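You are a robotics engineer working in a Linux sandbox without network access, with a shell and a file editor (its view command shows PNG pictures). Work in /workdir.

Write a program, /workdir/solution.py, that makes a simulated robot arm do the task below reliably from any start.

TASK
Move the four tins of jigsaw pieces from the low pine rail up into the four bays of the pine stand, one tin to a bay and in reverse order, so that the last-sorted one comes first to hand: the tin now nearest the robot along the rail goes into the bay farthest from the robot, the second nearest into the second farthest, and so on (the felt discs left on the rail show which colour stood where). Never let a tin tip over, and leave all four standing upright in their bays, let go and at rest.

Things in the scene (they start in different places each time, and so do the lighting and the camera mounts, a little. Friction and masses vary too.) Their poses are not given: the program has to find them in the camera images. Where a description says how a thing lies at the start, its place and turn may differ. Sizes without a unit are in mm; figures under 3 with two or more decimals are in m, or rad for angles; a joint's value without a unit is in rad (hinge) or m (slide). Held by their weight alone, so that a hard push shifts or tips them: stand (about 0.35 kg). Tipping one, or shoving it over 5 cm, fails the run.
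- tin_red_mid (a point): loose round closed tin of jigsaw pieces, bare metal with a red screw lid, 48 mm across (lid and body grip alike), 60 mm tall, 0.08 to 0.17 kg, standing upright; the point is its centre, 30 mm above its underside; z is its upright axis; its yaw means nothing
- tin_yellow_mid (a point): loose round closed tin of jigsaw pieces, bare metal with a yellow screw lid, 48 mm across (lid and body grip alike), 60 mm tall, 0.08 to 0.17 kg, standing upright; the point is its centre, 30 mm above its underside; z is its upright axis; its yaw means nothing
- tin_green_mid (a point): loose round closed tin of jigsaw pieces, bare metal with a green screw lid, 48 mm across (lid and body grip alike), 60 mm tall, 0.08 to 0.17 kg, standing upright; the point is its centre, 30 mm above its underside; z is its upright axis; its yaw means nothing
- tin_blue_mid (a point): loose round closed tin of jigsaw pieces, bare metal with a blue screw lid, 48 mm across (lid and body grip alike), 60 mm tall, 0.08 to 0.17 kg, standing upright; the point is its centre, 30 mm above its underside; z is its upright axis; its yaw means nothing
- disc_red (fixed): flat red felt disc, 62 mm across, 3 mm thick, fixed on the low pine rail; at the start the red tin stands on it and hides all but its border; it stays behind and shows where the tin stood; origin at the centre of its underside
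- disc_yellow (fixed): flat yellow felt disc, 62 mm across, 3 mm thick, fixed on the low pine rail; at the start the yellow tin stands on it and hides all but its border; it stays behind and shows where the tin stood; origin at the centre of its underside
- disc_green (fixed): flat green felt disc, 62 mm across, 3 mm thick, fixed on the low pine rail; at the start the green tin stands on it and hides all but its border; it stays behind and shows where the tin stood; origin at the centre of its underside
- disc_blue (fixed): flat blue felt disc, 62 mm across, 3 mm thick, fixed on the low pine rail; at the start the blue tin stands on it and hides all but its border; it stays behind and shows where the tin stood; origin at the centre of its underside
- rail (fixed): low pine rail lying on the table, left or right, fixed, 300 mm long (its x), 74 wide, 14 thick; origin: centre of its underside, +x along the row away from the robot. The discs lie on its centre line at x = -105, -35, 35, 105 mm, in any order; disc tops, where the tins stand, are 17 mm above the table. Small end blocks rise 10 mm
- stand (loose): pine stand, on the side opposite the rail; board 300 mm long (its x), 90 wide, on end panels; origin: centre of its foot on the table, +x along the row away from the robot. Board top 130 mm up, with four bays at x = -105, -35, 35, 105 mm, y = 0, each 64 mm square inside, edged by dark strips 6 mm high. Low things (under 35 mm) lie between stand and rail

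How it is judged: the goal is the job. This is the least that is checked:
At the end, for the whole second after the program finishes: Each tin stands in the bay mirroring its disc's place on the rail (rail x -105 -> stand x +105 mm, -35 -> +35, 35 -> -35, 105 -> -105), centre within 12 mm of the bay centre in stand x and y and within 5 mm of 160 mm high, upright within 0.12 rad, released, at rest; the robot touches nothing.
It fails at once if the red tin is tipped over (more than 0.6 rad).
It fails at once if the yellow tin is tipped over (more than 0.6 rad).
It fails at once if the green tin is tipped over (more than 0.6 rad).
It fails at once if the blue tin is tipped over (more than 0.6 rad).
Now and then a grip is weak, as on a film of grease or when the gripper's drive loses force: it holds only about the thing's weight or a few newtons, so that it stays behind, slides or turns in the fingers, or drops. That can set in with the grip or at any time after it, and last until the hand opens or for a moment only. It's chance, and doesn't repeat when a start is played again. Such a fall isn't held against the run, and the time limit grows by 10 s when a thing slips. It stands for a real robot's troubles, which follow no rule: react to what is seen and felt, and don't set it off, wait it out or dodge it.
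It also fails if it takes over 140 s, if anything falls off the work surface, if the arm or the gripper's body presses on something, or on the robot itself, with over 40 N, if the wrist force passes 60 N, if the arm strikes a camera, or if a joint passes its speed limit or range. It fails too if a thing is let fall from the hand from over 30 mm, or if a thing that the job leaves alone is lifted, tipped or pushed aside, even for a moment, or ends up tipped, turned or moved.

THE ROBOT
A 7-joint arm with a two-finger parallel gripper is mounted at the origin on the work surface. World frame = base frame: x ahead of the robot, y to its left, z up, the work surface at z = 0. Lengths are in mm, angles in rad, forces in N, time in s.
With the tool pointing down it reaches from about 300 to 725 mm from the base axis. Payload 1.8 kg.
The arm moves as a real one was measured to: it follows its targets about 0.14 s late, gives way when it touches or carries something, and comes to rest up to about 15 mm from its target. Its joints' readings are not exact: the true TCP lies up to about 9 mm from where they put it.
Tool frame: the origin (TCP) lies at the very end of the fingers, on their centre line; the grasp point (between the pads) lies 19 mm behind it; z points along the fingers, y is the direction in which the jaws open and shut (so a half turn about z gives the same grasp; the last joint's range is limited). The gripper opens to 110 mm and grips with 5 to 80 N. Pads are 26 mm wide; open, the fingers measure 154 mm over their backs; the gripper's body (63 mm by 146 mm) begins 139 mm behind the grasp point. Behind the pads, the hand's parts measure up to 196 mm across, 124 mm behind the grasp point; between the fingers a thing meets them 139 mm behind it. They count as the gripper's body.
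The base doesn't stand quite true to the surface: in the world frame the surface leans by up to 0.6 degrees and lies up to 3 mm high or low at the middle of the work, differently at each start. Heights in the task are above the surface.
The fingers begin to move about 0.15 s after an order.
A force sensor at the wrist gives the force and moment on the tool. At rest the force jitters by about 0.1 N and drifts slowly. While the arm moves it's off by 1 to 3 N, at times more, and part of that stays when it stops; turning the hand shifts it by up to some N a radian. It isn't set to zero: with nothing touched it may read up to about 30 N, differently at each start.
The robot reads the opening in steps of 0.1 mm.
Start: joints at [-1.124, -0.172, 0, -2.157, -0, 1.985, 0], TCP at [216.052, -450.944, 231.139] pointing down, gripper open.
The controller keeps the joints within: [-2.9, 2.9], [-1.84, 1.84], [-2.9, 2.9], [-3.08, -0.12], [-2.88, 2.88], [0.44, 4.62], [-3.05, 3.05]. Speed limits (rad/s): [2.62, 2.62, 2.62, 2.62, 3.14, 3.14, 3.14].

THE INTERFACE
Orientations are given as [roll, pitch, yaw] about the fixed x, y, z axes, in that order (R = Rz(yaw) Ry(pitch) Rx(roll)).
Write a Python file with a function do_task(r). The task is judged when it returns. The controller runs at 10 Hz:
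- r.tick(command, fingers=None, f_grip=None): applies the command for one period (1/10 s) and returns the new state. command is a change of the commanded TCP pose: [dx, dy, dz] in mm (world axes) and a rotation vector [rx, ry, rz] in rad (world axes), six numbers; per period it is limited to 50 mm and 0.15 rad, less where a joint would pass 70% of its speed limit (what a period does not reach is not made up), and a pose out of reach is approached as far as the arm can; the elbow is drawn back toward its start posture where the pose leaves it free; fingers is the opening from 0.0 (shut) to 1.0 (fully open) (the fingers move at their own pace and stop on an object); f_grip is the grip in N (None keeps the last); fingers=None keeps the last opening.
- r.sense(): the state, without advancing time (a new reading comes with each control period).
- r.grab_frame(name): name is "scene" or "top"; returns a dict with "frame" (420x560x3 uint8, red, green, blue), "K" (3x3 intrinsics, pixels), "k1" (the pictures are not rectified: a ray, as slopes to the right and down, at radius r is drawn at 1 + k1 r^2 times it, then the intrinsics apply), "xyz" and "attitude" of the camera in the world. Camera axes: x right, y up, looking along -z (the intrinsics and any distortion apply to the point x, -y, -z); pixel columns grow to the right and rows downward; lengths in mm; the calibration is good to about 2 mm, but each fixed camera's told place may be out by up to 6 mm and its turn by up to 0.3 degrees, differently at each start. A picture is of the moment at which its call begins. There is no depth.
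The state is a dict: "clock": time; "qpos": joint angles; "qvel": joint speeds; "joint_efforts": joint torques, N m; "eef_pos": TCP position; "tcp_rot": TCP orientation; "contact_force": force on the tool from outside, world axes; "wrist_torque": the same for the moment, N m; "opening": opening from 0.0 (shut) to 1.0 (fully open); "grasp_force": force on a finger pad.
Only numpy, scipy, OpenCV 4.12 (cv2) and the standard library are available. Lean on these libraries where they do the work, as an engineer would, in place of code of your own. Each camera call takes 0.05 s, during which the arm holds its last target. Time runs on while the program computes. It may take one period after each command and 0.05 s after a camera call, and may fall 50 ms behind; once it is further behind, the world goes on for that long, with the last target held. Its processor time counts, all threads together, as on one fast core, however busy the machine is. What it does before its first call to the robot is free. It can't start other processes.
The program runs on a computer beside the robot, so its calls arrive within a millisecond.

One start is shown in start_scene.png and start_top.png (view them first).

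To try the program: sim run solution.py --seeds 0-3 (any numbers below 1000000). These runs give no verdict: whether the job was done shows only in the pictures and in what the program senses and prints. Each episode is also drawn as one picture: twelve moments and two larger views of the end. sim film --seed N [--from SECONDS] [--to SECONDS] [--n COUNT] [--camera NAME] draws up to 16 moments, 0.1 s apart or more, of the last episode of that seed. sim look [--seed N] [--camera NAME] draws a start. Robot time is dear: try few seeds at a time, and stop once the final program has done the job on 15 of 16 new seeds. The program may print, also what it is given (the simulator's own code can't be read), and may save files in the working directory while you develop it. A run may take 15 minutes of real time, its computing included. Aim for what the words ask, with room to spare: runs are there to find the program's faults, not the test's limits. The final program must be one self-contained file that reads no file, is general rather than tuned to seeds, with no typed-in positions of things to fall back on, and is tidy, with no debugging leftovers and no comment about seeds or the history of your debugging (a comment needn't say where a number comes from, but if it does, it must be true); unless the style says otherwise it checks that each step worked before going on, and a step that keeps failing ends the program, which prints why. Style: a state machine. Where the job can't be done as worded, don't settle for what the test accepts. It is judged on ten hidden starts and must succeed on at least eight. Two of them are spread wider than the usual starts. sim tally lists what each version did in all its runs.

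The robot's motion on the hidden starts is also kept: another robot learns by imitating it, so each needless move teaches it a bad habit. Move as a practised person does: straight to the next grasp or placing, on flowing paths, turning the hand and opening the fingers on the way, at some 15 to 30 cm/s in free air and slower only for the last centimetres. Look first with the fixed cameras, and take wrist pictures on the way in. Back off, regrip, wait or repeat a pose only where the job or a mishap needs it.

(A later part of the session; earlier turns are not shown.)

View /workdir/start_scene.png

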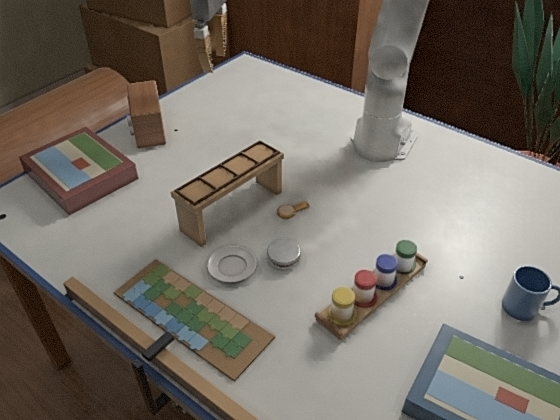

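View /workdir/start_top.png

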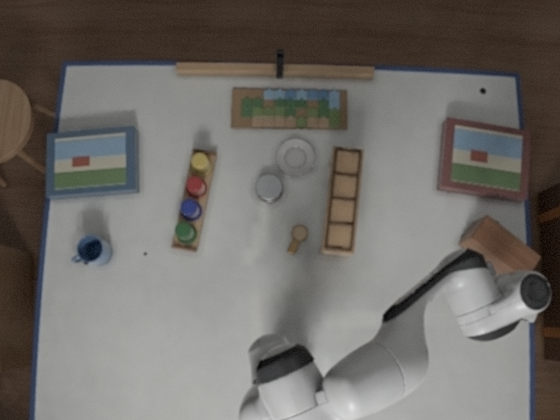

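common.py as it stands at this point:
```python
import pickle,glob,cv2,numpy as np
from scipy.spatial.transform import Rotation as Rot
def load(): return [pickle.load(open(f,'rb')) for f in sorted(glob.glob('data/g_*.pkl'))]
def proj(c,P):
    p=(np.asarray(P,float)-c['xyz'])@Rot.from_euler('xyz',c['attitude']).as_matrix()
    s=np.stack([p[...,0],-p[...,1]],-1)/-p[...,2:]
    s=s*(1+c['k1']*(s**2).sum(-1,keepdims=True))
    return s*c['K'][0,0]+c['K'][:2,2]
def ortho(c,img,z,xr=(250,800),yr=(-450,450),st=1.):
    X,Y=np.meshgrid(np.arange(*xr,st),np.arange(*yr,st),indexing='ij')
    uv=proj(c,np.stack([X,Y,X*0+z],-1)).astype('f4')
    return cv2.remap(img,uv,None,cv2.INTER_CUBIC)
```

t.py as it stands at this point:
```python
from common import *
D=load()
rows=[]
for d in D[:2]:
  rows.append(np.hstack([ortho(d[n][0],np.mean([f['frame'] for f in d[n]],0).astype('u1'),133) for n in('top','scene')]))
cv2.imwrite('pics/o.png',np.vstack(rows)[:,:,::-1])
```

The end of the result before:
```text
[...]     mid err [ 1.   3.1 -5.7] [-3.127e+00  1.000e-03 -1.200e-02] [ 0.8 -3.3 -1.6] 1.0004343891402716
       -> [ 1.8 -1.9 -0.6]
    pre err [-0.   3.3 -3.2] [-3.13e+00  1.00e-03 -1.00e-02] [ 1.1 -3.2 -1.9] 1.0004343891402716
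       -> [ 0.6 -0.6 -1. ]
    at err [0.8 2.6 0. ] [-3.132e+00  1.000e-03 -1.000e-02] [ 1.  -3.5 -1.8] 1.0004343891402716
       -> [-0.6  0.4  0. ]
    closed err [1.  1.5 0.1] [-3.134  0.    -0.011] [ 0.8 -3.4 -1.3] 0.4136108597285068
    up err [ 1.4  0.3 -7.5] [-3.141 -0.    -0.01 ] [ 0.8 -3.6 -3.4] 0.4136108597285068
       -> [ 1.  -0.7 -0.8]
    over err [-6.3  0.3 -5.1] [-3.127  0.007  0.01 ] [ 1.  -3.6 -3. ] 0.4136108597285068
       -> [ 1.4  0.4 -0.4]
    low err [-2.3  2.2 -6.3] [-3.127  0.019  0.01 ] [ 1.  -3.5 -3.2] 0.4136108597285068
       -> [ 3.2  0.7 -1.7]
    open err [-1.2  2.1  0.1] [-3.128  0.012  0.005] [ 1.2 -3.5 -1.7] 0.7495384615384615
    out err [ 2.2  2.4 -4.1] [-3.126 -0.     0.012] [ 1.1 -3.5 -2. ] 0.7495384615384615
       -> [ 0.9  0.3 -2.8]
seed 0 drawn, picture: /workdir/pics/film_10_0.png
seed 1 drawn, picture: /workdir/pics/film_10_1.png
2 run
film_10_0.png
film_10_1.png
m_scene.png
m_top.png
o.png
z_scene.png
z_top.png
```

```bash
cd /workdir; cat > t.py <<'E'
from common import *
for i,f in enumerate(sorted(glob.glob('data/p_*'))):
  log,shots=pickle.load(open(f,'rb'))
  for n in('scene','top'):
    ims=[]
    for tag,s,F in shots:
        c=F[n]; uv=proj(c,s['eef_pos']); 
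        a=cv2.getRectSubPix(c['frame'],(110,130),(round(uv[0])+.5,round(uv[1])-24.5))
        a=cv2.resize(a,None,fx=4,fy=4,interpolation=cv2.INTER_CUBIC)[:,:,::-1].copy()
        cv2.circle(a,(int(218+4*(uv[0]-round(uv[0]))),int(358+4*(uv[1]-round(uv[1])))),3,(255,0,255),-1)
        cv2.putText(a,tag,(5,20),0,.7,(0,255,255),2); ims.append(a)
    cv2.imwrite(f'pics/p{i}_{n}.png',np.vstack([np.hstack(ims[j:j+4]) for j in(0,4,8)]))
E
python3 t.py
```

View /workdir/pics/p0_scene.png

View /workdir/pics/p1_scene.png

View /workdir/pics/film_10_0.png

View /workdir/pics/p0_top.png

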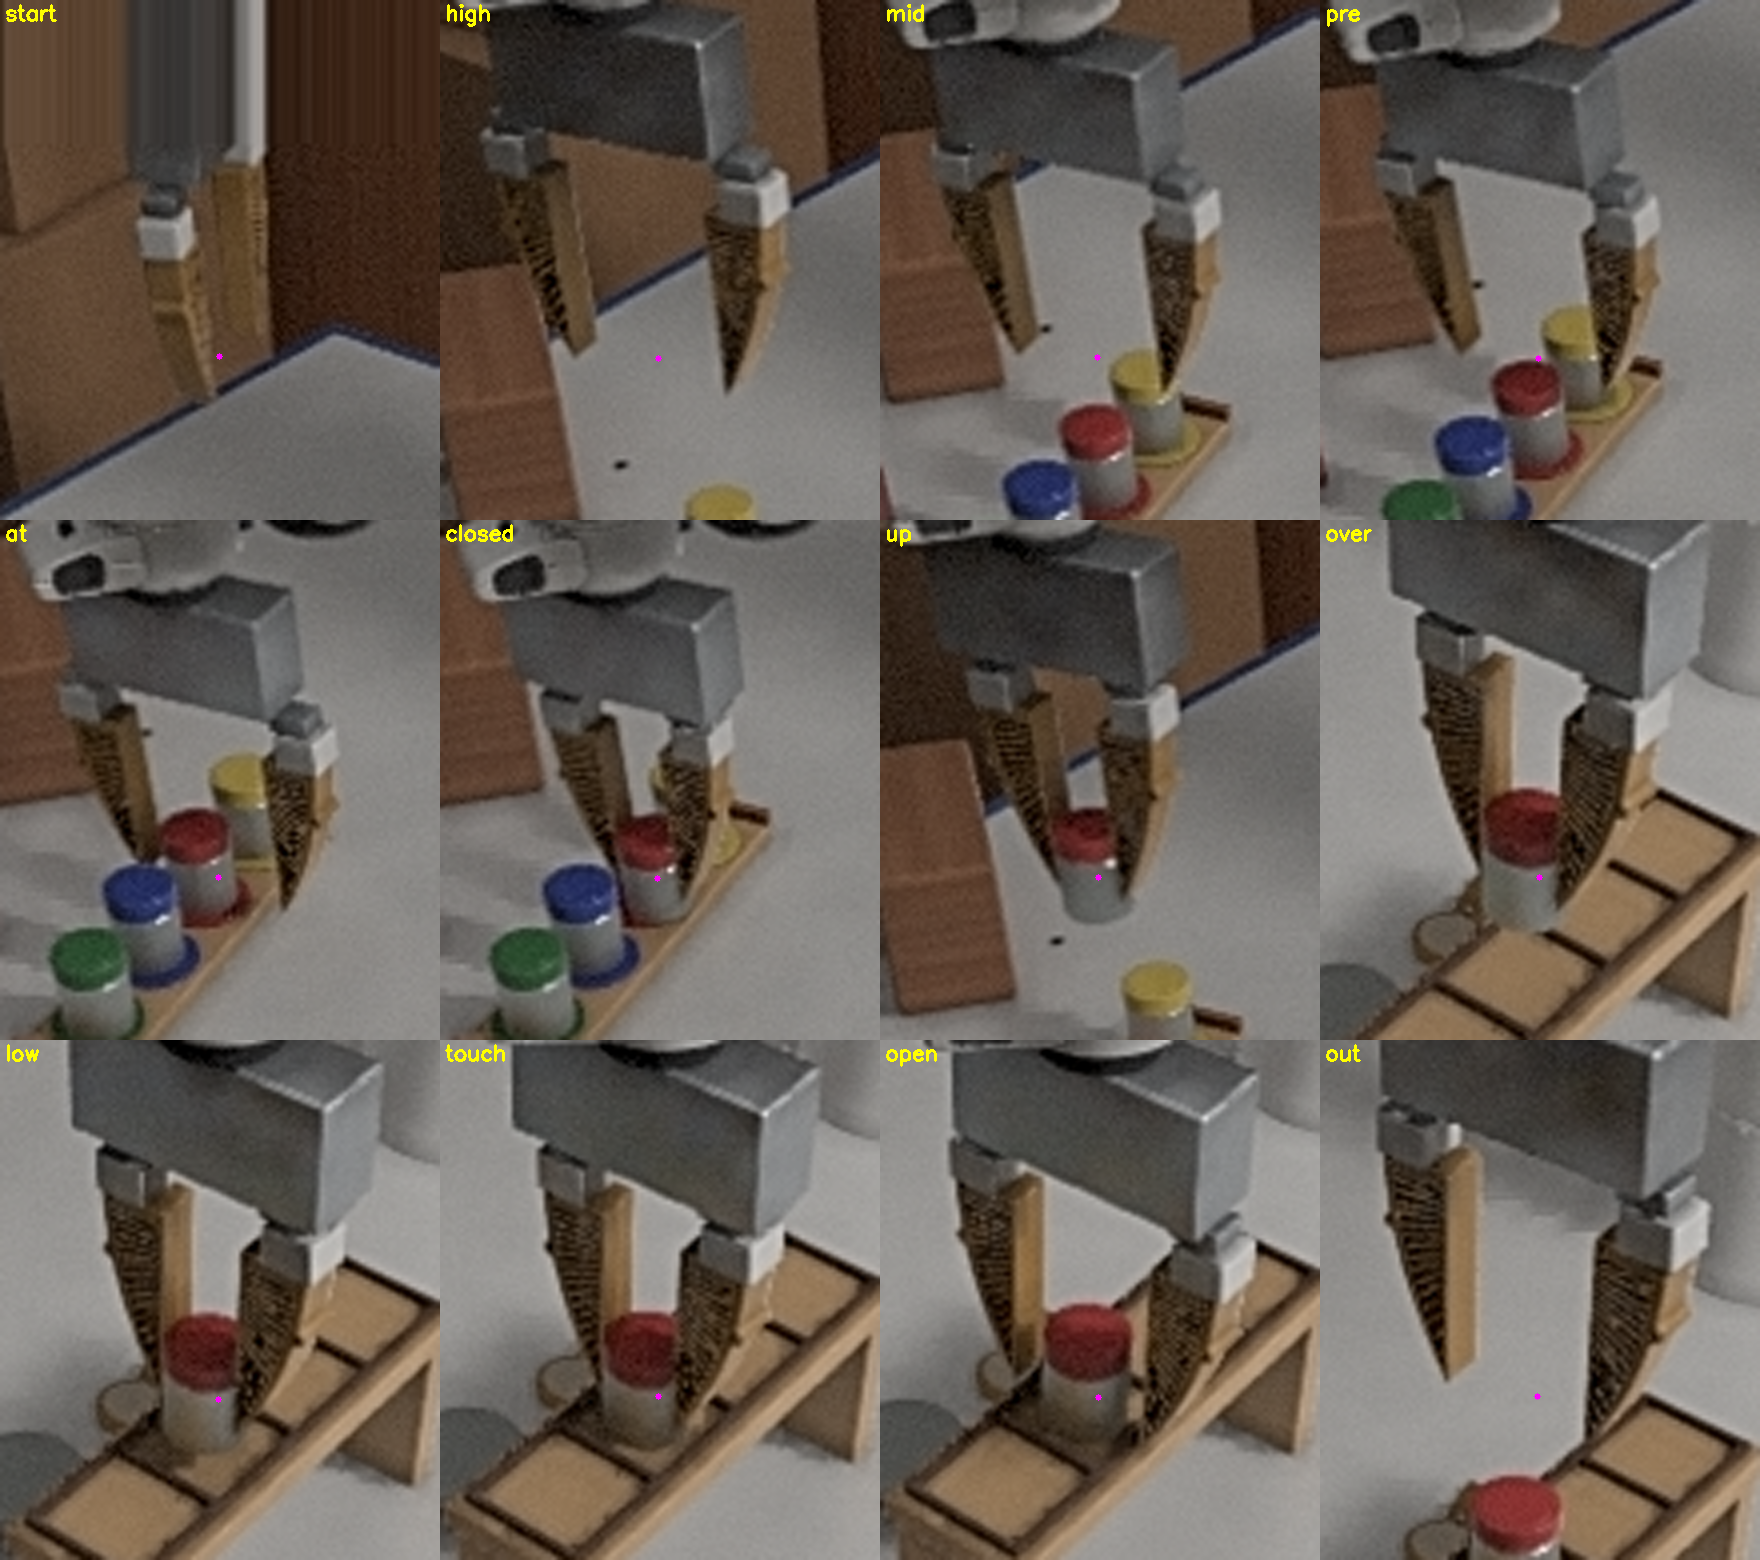

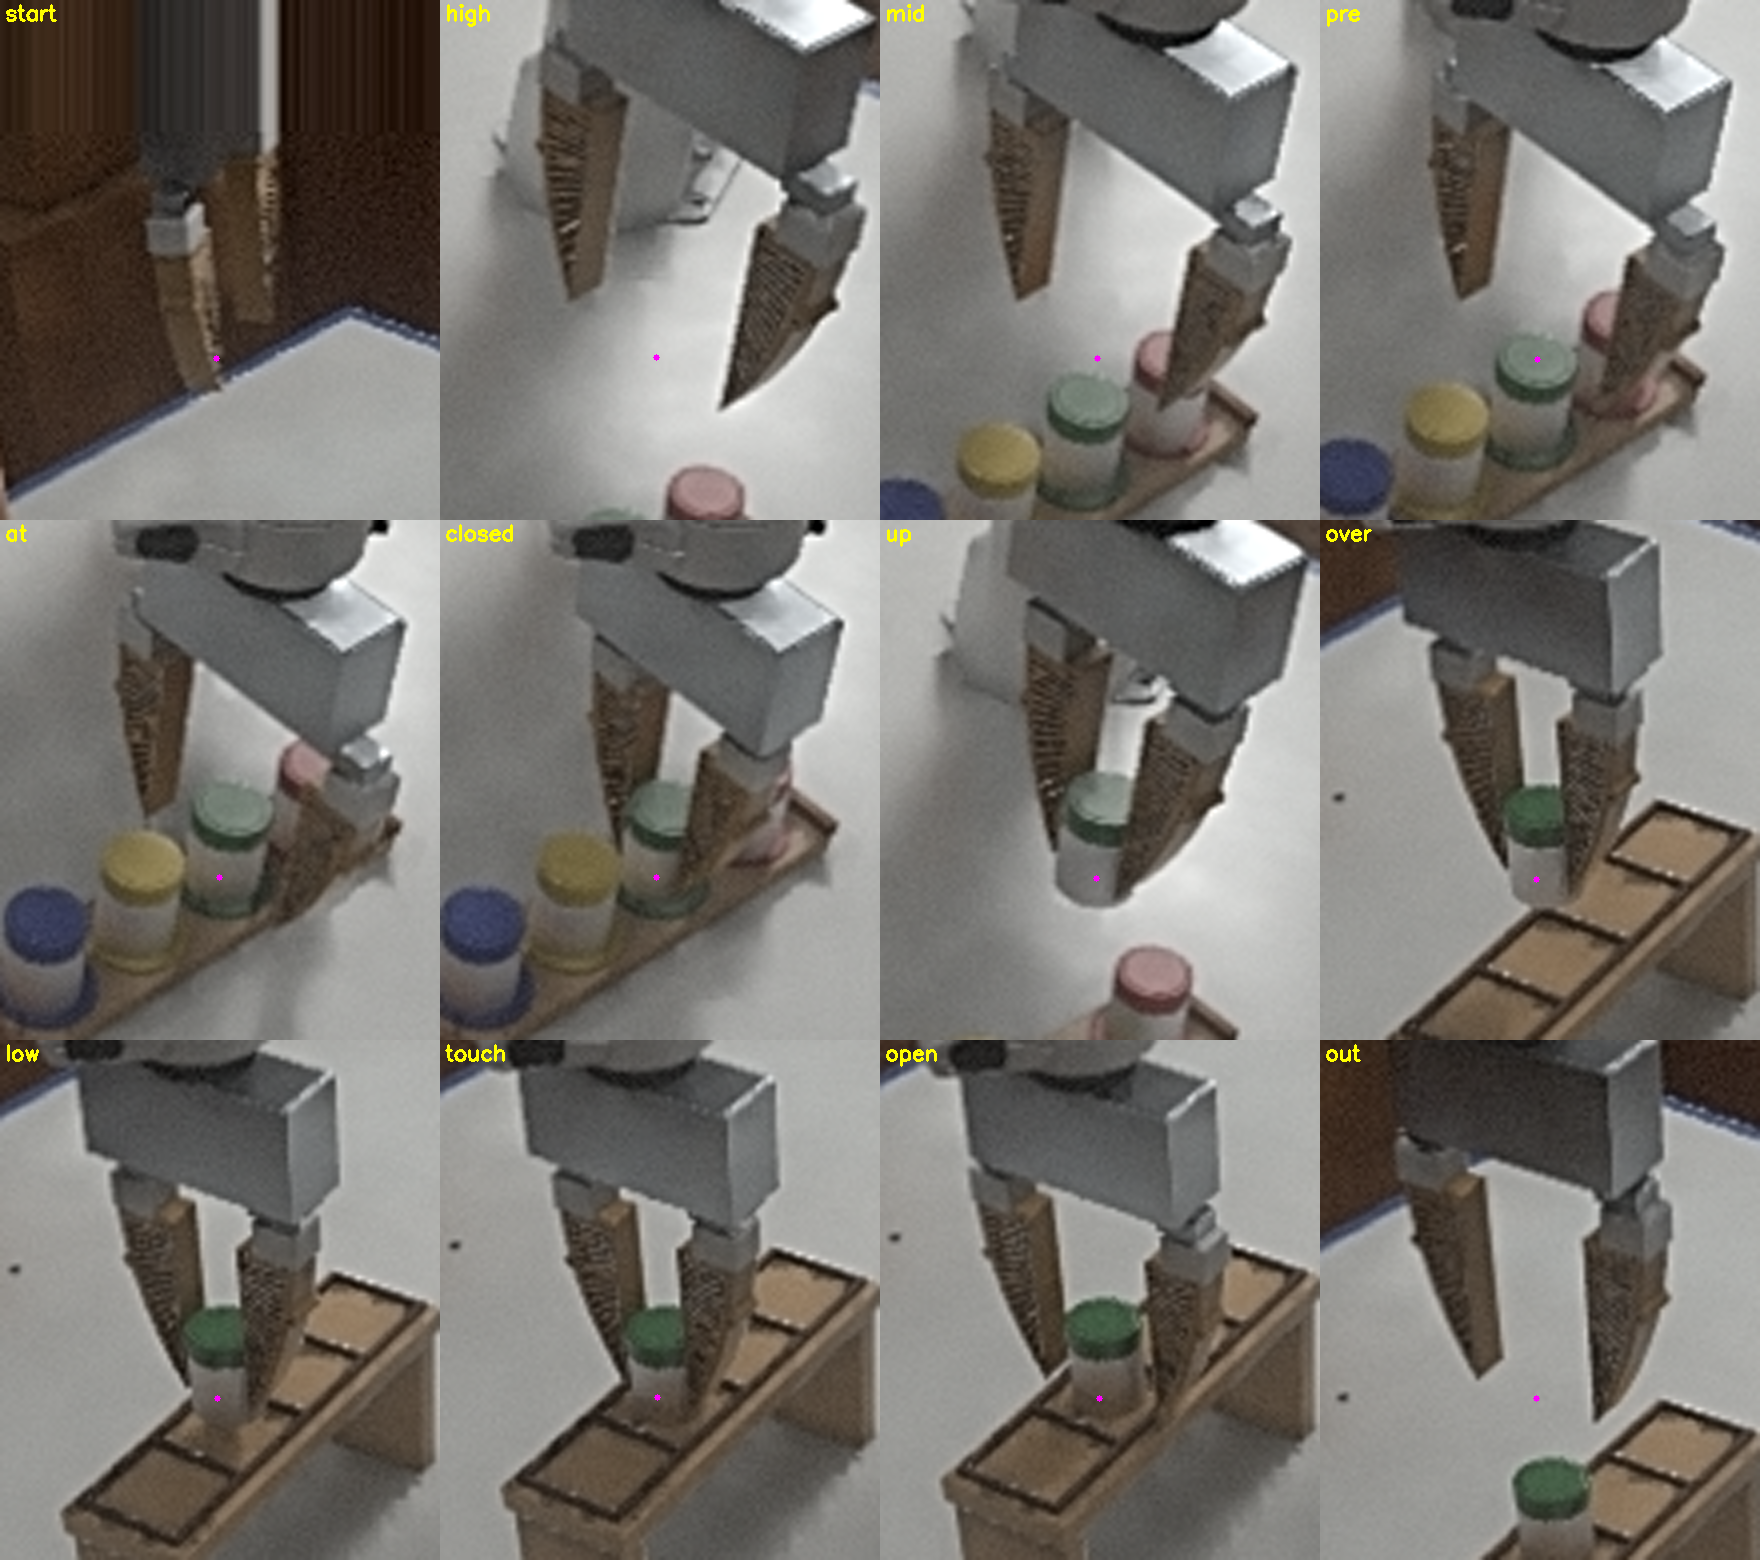

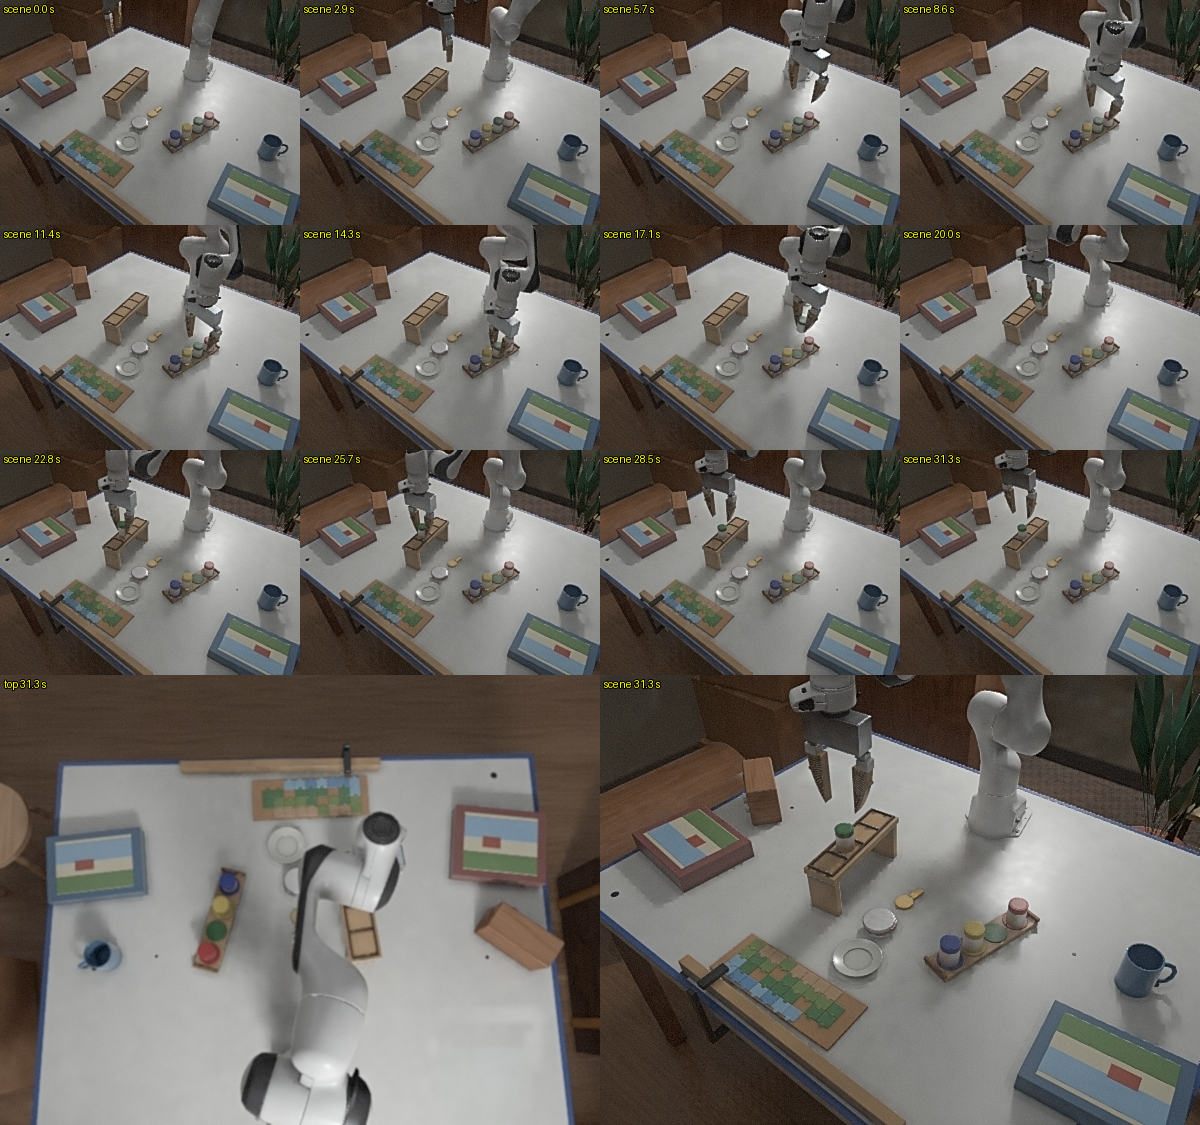

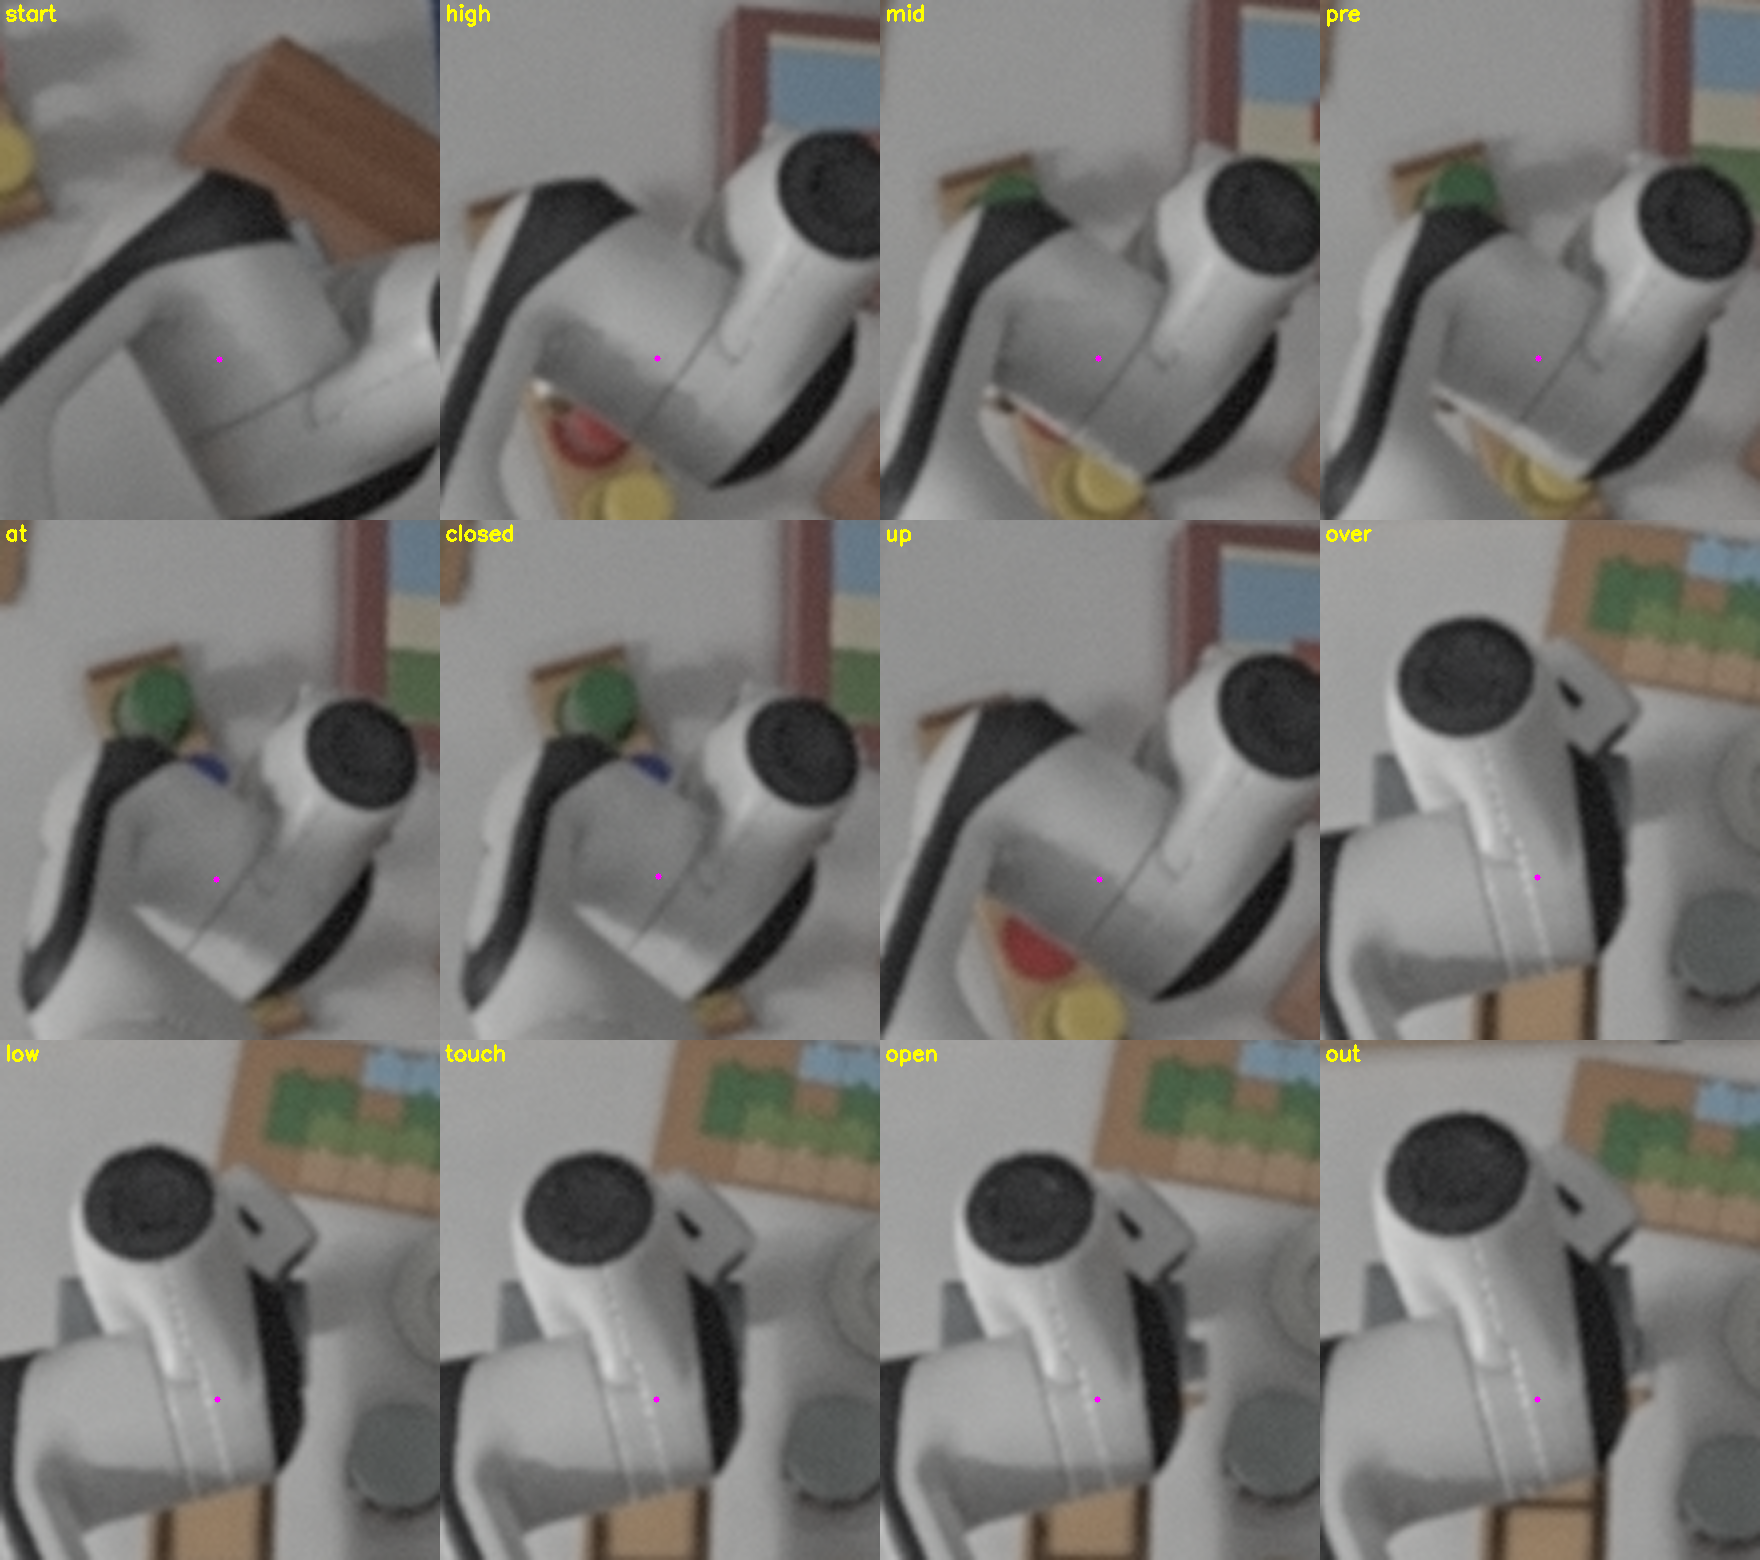

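```bash
cd /workdir; cat > t.py <<'E'
from common import *
S=[pickle.load(open(f,'rb')) for f in sorted(glob.glob('data/p_*'))]
ims=[]
for i,k in((0,11),(0,1),(1,1),(1,11)):
    tag,s,F=S[i][1][k]; c=F['scene']
    R=Rot.from_euler('xyz',s['tcp_rot']).as_matrix()
    Z,Y=np.meshgrid(np.arange(-260,30,1/3),np.arange(-110,110,1/3),indexing='ij')
    uv=proj(c,np.stack([Z*0+13,Y,Z],-1)@R.T+s['eef_pos']).astype('f4')
    a=cv2.remap(c['frame'],uv,None,cv2.INTER_CUBIC)[:,:,::-1].copy()
    a=cv2.convertScaleAbs(a,alpha=1.3)
    for z in range(-260,30,20):
        for y in range(-100,110,20): cv2.circle(a,((y+110)*3,(z+260)*3),2 if y and z else 3,(255,255,0) if y and z else (255,0,255),-1)
    ims.append(a); print(s['opening'])
cv2.imwrite('pics/o.png',np.vstack([np.hstack(ims[:2]),np.hstack(ims[2:])]))
np.set_printoptions(precision=2,suppress=True,linewidth=200)
for c,s in S[0][0][:45]: print(c,s['eef_pos']-c[:3],s['contact_force'])
for c,s in S[0][0]: 
  if .42<s['opening']<.99 and abs(s['opening']-.7495)>.001 or 0<s['grasp_force']<29: print(s['clock'],s['opening']*110,s['grasp_force'])
for c,s in S[0][0][-70:-30]: print(c,s['eef_pos']-c[:3],s['contact_force'],s['wrist_torque'],s['grasp_force'])
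E
python3 t.py
```

View /workdir/pics/o.png

```text
0.7495384615384615
1.0004343891402716
1.0004343891402716
0.7495384615384615
[ 217.7  -450.06  231.26   -1.11] [-1.67 -0.82  0.01] [ 0.67 -4.57 -1.72]
[ 222.5  -447.7   231.23   -1.09] [-5.82 -2.87  0.04] [ 0.01 -4.76 -2.13]
[ 230.06 -443.99  231.19   -1.04] [-10.53  -5.19   0.08] [ 0.15 -3.72 -1.31]
[ 240.05 -439.09  231.13   -0.98] [-14.58  -7.14   0.13] [-0.21 -4.79 -2.77]
[ 252.12 -433.16  231.07   -0.91] [-17.71  -8.43   0.18] [ 0.13 -3.86 -3.4 ]
[ 265.92 -426.39  230.99   -0.83] [-20.27  -9.05   0.25] [-0.17 -4.35 -1.67]
[ 281.11 -418.93  230.91   -0.74] [-22.64  -9.02   0.29] [-0.06 -3.85 -2.12]
[ 297.33 -410.97  230.82   -0.65] [-25.14  -8.32   0.09] [-0.05 -4.81 -0.02]
[ 314.25 -402.66  230.73   -0.55] [-27.81  -7.03  -0.6 ] [-0.96 -4.09 -3.61]
[ 331.52 -394.19  230.63   -0.45] [-29.88  -6.06  -1.2 ] [ 0.1  -4.17 -2.22]
[ 348.78 -385.71  230.54   -0.35] [-30.93  -5.66  -1.33] [ 1.7  -3.77 -0.95]
[ 365.7  -377.41  230.45   -0.25] [-31.    -5.59  -1.24] [ 3.52 -2.73 -3.24]
[ 381.92 -369.44  230.36   -0.15] [-30.2   -5.51  -1.2 ] [ 0.61 -3.5  -1.49]
[ 397.11 -361.99  230.27   -0.06] [-28.66  -5.22  -1.32] [-0.36 -1.35 -2.94]
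[ 410.91 -355.22  230.2     0.02] [-26.43  -4.63  -1.56] [-0.2  -3.06 -3.  ]
[ 422.98 -349.29  230.13    0.09] [-23.54  -3.77  -1.87] [ 1.36 -2.91  0.58]
[ 432.97 -344.39  230.08    0.15] [-20.04  -2.67  -2.2 ] [ 3.11 -1.83 -2.73]
[ 440.53 -340.67  230.04    0.19] [-15.98  -1.38  -2.52] [ 0.7  -2.93 -1.59]
[ 445.33 -338.32  230.01    0.22] [-11.45   0.09  -2.86] [ 1.44 -1.45 -2.29]
[ 447.   -337.5   230.      0.23] [-6.51  1.75 -3.18] [ 2.65 -2.64 -2.46]
[ 447.   -337.5   230.      0.23] [-2.86  3.06 -3.47] [ 1.07 -2.93 -1.78]
[ 447.   -337.5   230.      0.23] [-1.54  3.4  -3.56] [ 0.76 -3.24 -1.96]
[ 447.   -337.5   230.      0.23] [-1.48  3.22 -3.44] [ 0.73 -3.08 -2.08]
[ 447.   -337.5   230.      0.23] [-1.75  2.85 -3.28] [ 0.96 -3.18 -1.85]
[ 447.   -337.5   230.      0.23] [-1.92  2.59 -3.2 ] [ 0.73 -3.64 -2.02]
[ 447.   -337.5   230.      0.23] [-1.97  2.54 -3.2 ] [ 0.77 -3.22 -2.09]
[ 447.49 -338.13  230.8     0.23] [-2.43  3.23 -3.93] [ 0.49 -3.35 -2.05]
[ 447.98 -338.78  231.58    0.23] [-2.81  3.82 -4.22] [ 0.7  -3.52 -2.33]
[ 448.44 -339.42  232.24    0.23] [-2.99  4.12 -4.  ] [ 0.83 -3.31 -2.08]
[ 448.82 -339.97  232.68    0.23] [-2.98  4.1  -3.51] [ 0.84 -3.08 -2.2 ]
[ 449.11 -340.38  232.89    0.23] [-2.83  3.89 -3.03] [ 0.63 -3.28 -2.25]
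[ 449.29 -340.63  232.93    0.23] [-2.6   3.62 -2.75] [ 0.87 -3.42 -1.64]
[ 449.37 -340.75  232.88    0.23] [-2.35  3.36 -2.7 ] [ 0.65 -3.33 -2.36]
[ 449.36 -340.78  232.84    0.23] [-2.11  3.17 -2.82] [ 1.29 -3.24 -2.33]
[ 449.23 -340.6   227.14    0.23] [-1.85  2.98  2.38] [ 0.85 -3.18 -1.87]
[ 448.89 -340.13  212.45    0.23] [-1.7   2.82 15.15] [ 0.15 -3.47 -2.31]
[ 448.43 -339.49  192.36    0.23] [-0.29  1.84 28.41] [ 0.79 -2.57 -0.29]
[ 447.93 -338.79  170.48    0.23] [ 1.9   0.38 35.27] [ 1.74 -2.84  0.33]
[ 447.47 -338.15  150.39    0.23] [ 3.01 -0.02 33.59] [ 1.1  -3.98 -2.03]
[ 447.13 -337.68  135.7     0.23] [ 2.83  0.74 24.58] [ 1.64 -4.08 -1.39]
[ 447.   -337.5   130.      0.23] [ 1.81  2.18 10.07] [ 0.67 -3.89 -2.54]
[ 447.   -337.5   130.      0.23] [ 0.71  3.47 -2.32] [ 1.56 -3.33 -2.77]
[ 447.   -337.5   130.      0.23] [ 0.36  3.83 -5.96] [ 1.05 -3.54 -2.65]
[ 447.   -337.5   130.      0.23] [ 0.81  3.45 -5.8 ] [ 1.32 -3.49 -1.8 ]
[ 447.   -337.5   130.      0.23] [ 1.05  3.23 -5.73] [ 1.06 -3.43 -1.83]
10.7417 100.92524886877828 0.0
10.8417 64.66606334841629 0.0
23.9417 54.619728506787325 0.0
24.0417 78.29212669683257 0.0
24.1417 81.98733031674207 0.0
[527.79 132.23 165.    -0.04] [-2.78  2.2  -4.93] [ 0.8  -3.64 -4.6 ] [-0.    0.05 -0.06] 29.932954916730523
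[527.79 132.23 165.    -0.04] [-2.96  2.2  -6.42] [ 0.52 -3.65 -3.28] [-0.03  0.05 -0.05] 29.932973736722488
[527.79 132.23 165.    -0.04] [-2.53  2.21 -6.34] [ 0.87 -3.61 -3.03] [-0.01 -0.   -0.05] 29.93302027331083
[527.79 132.23 165.    -0.04] [-2.35  2.17 -6.31] [ 0.91 -3.69 -3.46] [-0.01  0.03 -0.05] 29.932999302400276
[527.79 132.23 165.    -0.04] [-2.31  2.15 -6.31] [ 1.03 -3.5  -3.22] [-0.    0.02 -0.05] 29.933007153013023
[528.36 131.7  166.58  -0.04] [-2.86  2.63 -7.9 ] [ 1.14 -3.38 -3.45] [-0.    0.03 -0.05] 29.932974627736257
[528.93 131.17 168.16  -0.04] [-3.37  2.87 -9.49] [ 1.08 -3.42 -3.11] [-0.01  0.03 -0.04] 29.93296665357775
[529.49 130.72 169.74  -0.04] [ -3.76   2.78 -11.05] [ 0.79 -3.54 -3.37] [-0.    0.03 -0.05] 29.933017790608574
[530.   130.4  171.32  -0.04] [ -3.67   2.59 -12.21] [ 0.72 -3.81 -3.37] [-0.01  0.05 -0.05] 29.932967777276644
[530.37 130.21 172.79  -0.04] [ -2.82   2.49 -12.67] [ 1.02 -3.88 -3.21] [-0.01  0.05 -0.06] 29.932985710183857
[530.43 130.1  174.01  -0.04] [ -1.46   2.58 -12.61] [ 0.86 -3.73 -3.65] [-0.01  0.04 -0.05] 29.932951360970037
[530.13 129.99 174.91  -0.04] [  0.07   2.81 -12.38] [ 0.82 -3.72 -3.02] [-0.01  0.04 -0.05] 29.93302612536354
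[529.53 129.85 175.53  -0.04] [  1.45   3.09 -12.25] [ 0.91 -3.74 -3.51] [-0.01  0.04 -0.05] 29.933014890993945
[529.53 129.85 174.03  -0.04] [  1.75   3.25 -10.45] [ 0.88 -3.58 -3.61] [-0.01  0.06 -0.05] 29.932983276376035
[529.53 129.85 172.53  -0.04] [ 1.75  3.24 -8.95] [ 0.87 -3.66 -3.42] [-0.01  0.06 -0.06] 29.93300195361371
[529.53 129.85 171.03  -0.04] [ 1.76  3.2  -7.46] [ 1.02 -3.66 -3.45] [-0.02  0.05 -0.05] 29.932994387636427
[529.53 129.85 169.53  -0.04] [ 1.77  3.16 -5.97] [ 1.17 -3.48 -3.29] [-0.01  0.06 -0.05] 29.9330054949678
[529.53 129.85 168.03  -0.04] [ 1.77  3.13 -4.47] [ 0.76 -3.71 -3.46] [-0.02  0.05 -0.05] 29.933022028708365
[529.53 129.85 166.53  -0.04] [ 1.77  3.11 -2.98] [ 0.83 -3.56 -3.33] [-0.01  0.05 -0.05] 29.933032313128933
[529.53 129.85 165.03  -0.04] [ 1.56  3.04 -1.69] [ 1.06 -3.79 -3.32] [-0.01  0.05 -0.05] 29.933011134853587
[529.53 129.85 163.53  -0.04] [ 0.87  2.84 -0.87] [ 1.31 -3.7  -3.38] [-0.01  0.04 -0.05] 29.93302321570809
[529.53 129.85 162.03  -0.04] [-0.17  2.56 -0.38] [ 1.34 -3.25 -3.67] [-0.01  0.04 -0.05] 29.933040973555762
[529.53 129.85 160.53  -0.04] [-1.28  2.27  0.01] [ 1.41 -3.47 -3.22] [-0.01  0.05 -0.05] 29.932993897382403
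[529.53 129.85 159.03  -0.04] [-1.92  2.08  0.41] [ 0.94 -3.67 -2.95] [-0.01  0.04 -0.05] 29.933046712976648
[529.53 129.85 157.53  -0.04] [-2.19  2.    0.69] [ 1.47 -3.67 -2.95] [-0.02  0.03 -0.06] 29.933002222533105
[529.53 129.85 156.03  -0.04] [-2.29  1.97  0.79] [ 1.07 -3.46 -3.01] [-0.01  0.03 -0.05] 29.932973974646302
[529.53 129.85 154.53  -0.04] [-2.32  1.96  0.76] [ 0.66 -4.17 -2.7 ] [-0.    0.04 -0.06] 29.93299302601372
[529.53 129.85 153.03  -0.04] [-2.31  1.97  0.67] [ 1.09 -4.09 -3.29] [-0.01  0.03 -0.05] 29.933022044424433
[529.53 129.85 151.53  -0.04] [-2.28  1.98  0.59] [ 1.09 -3.31 -2.94] [-0.01  0.04 -0.05] 29.932996542484034
[529.53 129.85 150.03  -0.04] [-2.25  1.98  0.56] [ 1.19 -3.2  -2.83] [-0.    0.03 -0.05] 29.93299392182962
[529.53 129.85 148.53  -0.04] [-2.23  1.99  0.55] [ 0.98 -3.51 -3.43] [-0.    0.04 -0.05] 29.93295673673856
[529.53 129.85 147.03  -0.04] [-2.2   1.99  0.62] [-0.17 -3.63  0.46] [-0.03  0.31 -0.05] 29.940561245457502
[529.53 129.85 145.53  -0.04] [-1.58  2.14  2.11] [ 0.82 -3.75 -1.24] [-0.02  0.11 -0.06] 29.93845153003349
[529.53 129.85 144.03  -0.04] [-1.22  2.22  3.54] [ 0.12 -3.78 -0.5 ] [-0.04  0.16 -0.05] 29.938846838049358
[529.53 129.85 142.53  -0.04] [-0.81  2.32  4.97] [ 0.4  -3.79  0.05] [-0.05  0.19 -0.05] 29.93961238913471
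[529.53 129.85 141.03  -0.04] [-0.38  2.41  6.4 ] [ 0.22 -3.55  1.2 ] [-0.06  0.24 -0.05] 29.940680028375937
[529.53 129.85 139.53  -0.04] [0.05 2.52 7.84] [-0.18 -3.74  1.95] [-0.07  0.28 -0.06] 29.94213649930316
[529.53 129.85 139.53  -0.04] [0.52 2.63 7.8 ] [ 0.09 -3.87  2.17] [-0.1   0.29 -0.06] 29.943150186591083
[529.53 129.85 139.53  -0.04] [0.46 2.63 7.39] [ 1.59 -3.42 -1.32] [ 0.01  0.03 -0.05] 0.0
[529.53 129.85 139.53  -0.04] [-0.44  2.38  4.61] [ 1.23 -3.11 -2.03] [-0.01  0.05 -0.05] 0.0
```

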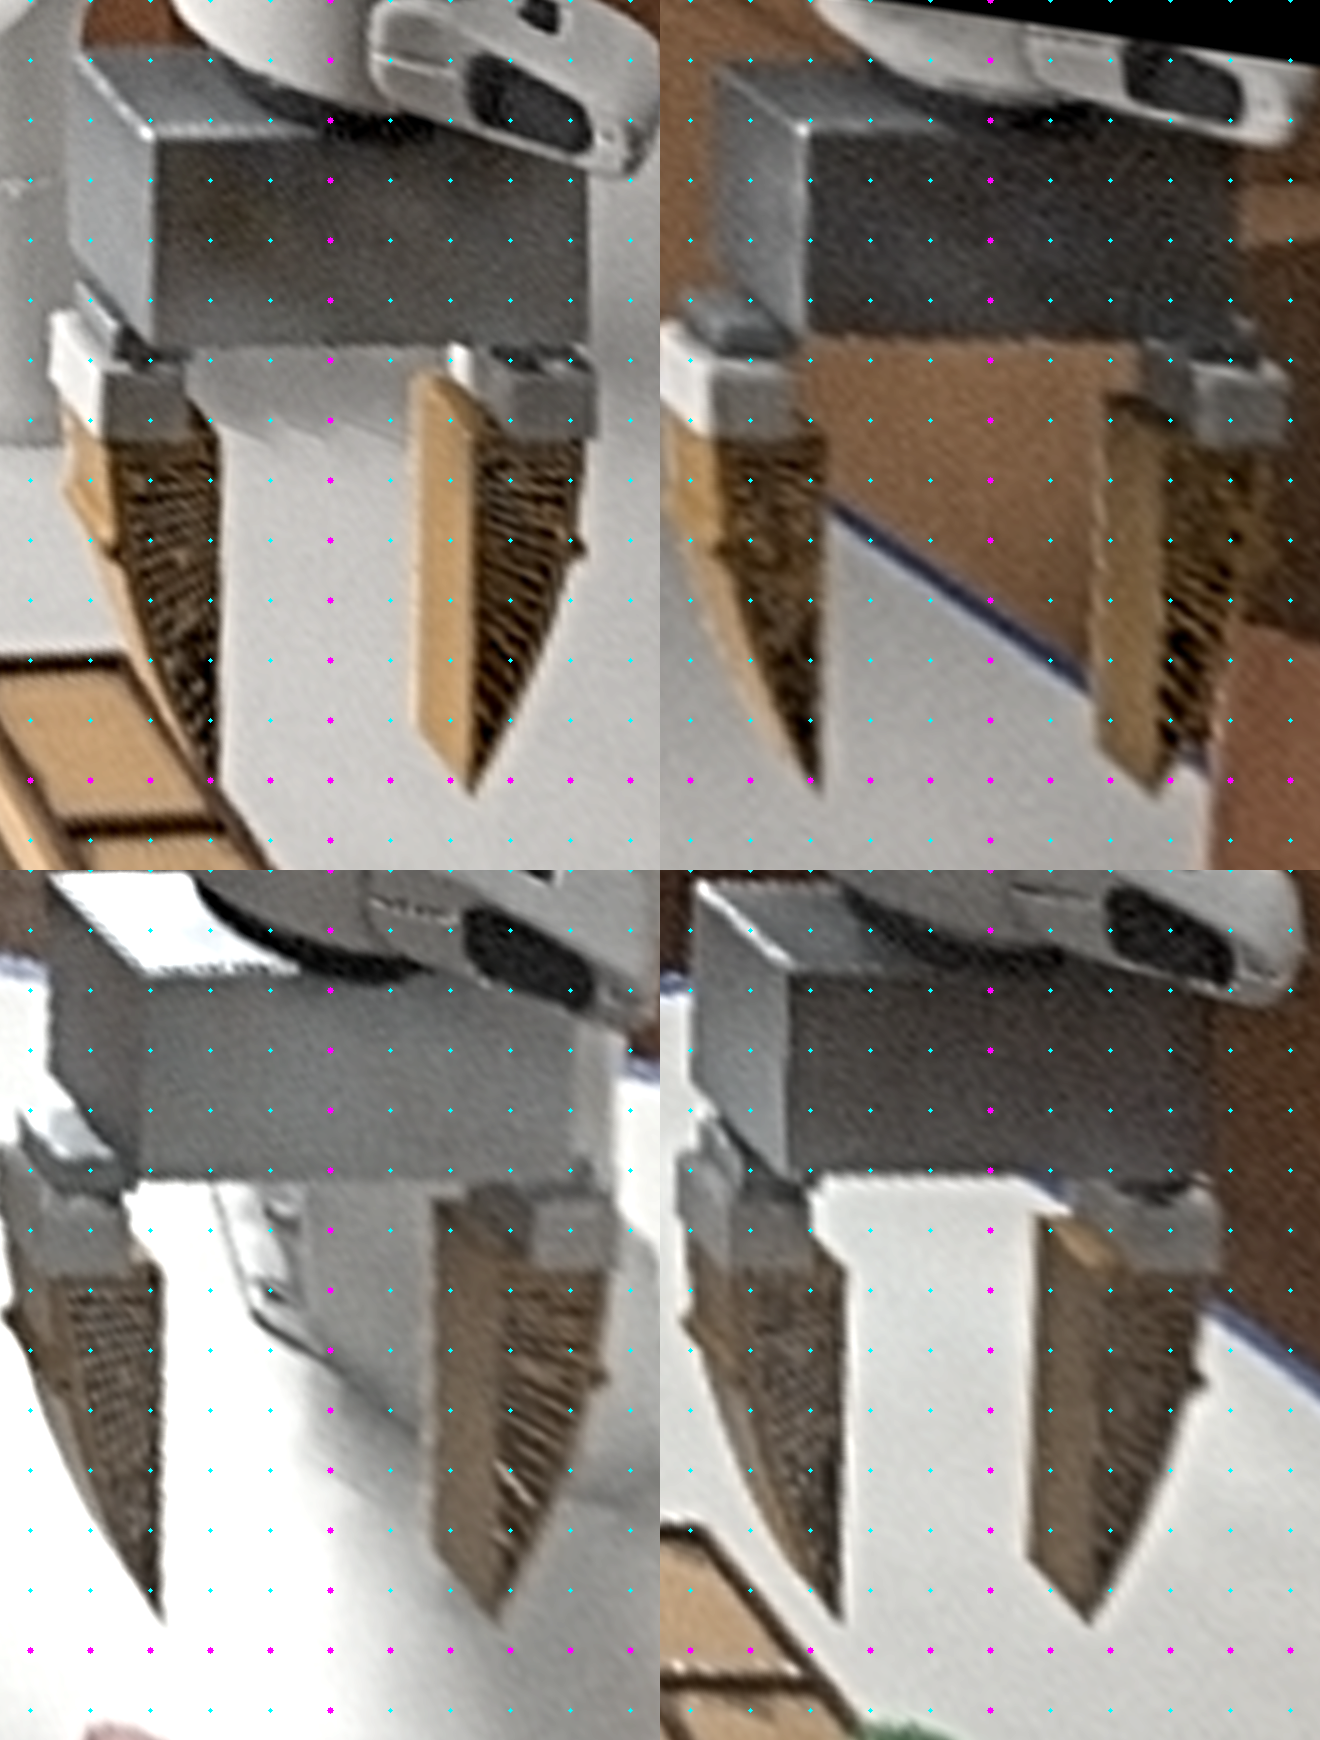

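```bash
cd /workdir; cat > t.py <<'E'
from common import *
from scipy.optimize import least_squares
np.set_printoptions(precision=2,suppress=True,linewidth=200)
DH=[(0,333,0),(0,0,-1),(0,316,1),(82.5,0,1),(-82.5,384,-1),(0,0,1),(88,0,1)]
def fk(q):
    T=np.eye(4);out=[]
    for (a,d,al),t in zip(DH,q):
        A=np.eye(4);A[:3,:3]=Rot.from_euler('XZ',[al*np.pi/2,t]).as_matrix();A[:3,3]=np.array([a,0,0])+A[:3,2]*d
        T=T@A;out.append(T)
    return out
S=[pickle.load(open(f,'rb')) for f in sorted(glob.glob('data/p_*'))]
obs=[];ims=[]
for i,(log,shots) in enumerate(S):
  for tag,s,F in shots[1:]:
    T=fk(s['qpos']); 
    if tag in('high','out'):print(np.linalg.inv(T[6])@np.r_[s['eef_pos'],1],Rot.from_matrix(T[6][:3,:3].T@Rot.from_euler('xyz',s['tcp_rot']).as_matrix()).as_rotvec())
    W=fk(np.r_[s['qpos'][:6],0])[6]
    for n in F:
      c=F[n];uv=proj(c,(W@[0,0,-75,1])[:3])
      if uv[1]<15: continue
      x,y=np.round(uv).astype(int); g=c['frame'].mean(2).astype('f4')
      if tag in('at','pre','low'): ims.append(cv2.resize(cv2.getRectSubPix(c['frame'],(80,80),(float(x),float(y))),None,fx=4,fy=4,interpolation=cv2.INTER_CUBIC))
      if n=='top':
        a=g[y-30:y+30,x-30:x+30]; th=(np.median(a[25:35,25:35])+np.percentile(a,75))/2
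        k,l=cv2.connectedComponents(cv2.morphologyEx((cv2.resize(a,None,fx=4,fy=4,interpolation=cv2.INTER_CUBIC)<th).astype('u1'),cv2.MORPH_OPEN,cv2.getStructuringElement(2,(41,41))))
        ct=cv2.findContours((l==l[120,120]).astype('u1'),0,1)[0][0][:,0]
        e=cv2.fitEllipse(ct); print(tag,np.array(e[0])/4-30,np.array(e[1])/4)
        obs.append((i,c,W,(ct[::10]+.5)/4-.5+[x-30,y-30],np.array(e[1])/4))
ims+=[ims[0]*0]*(-len(ims)%5)
cv2.imwrite('pics/o.png',np.vstack([np.hstack(ims[j:j+5]) for j in range(0,len(ims),5)])[:,:,::-1])
E
python3 t.py
```

View /workdir/pics/o.png

```text
[  0.   -0.  348.3   1. ] [0. 0. 0.]
high [-2.71  4.51] [29.56 35.7 ]
mid [7.72 6.03] [31.12 54.98]
pre [6.46 2.3 ] [33.82 50.39]
at [-2.71  4.96] [26.83 30.25]
closed [-2.77  4.09] [26.86 30.53]
up [-3.08  4.71] [28.55 34.5 ]
over [-1.14  4.08] [29.65 34.89]
low [-1.31  4.74] [28.58 33.75]
touch [-1.37  4.19] [28.24 33.42]
open [-1.12  4.19] [28.08 32.83]
[  0.   -0.  348.3   1. ] [ 0. -0.  0.]
out [-1.44  4.49] [30.59 36.34]
[ -0.   -0.  348.3   1. ] [ 0. -0. -0.]
high [-2.83 -2.78] [32.07 48.69]
mid [ 2.  -2.6] [29.68 34.36]
pre [ 1.99 -1.79] [29.3  33.28]
at [ 1.56 -1.53] [28.35 32.38]
closed [ 1.3  -1.22] [28.55 32.76]
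up [ 1.83 -2.78] [30.76 36.95]
over [-0.28 -1.46] [30.55 36.66]
low [ 0.02 -1.3 ] [29.51 35.4 ]
touch [ 0.29 -1.06] [29.22 34.9 ]
open [ 0.65 -1.21] [29.03 34.97]
[  0.   -0.  348.3   1. ] [ 0.  0. -0.]
out [ 0.53 -1.33] [31.65 38.89]
```

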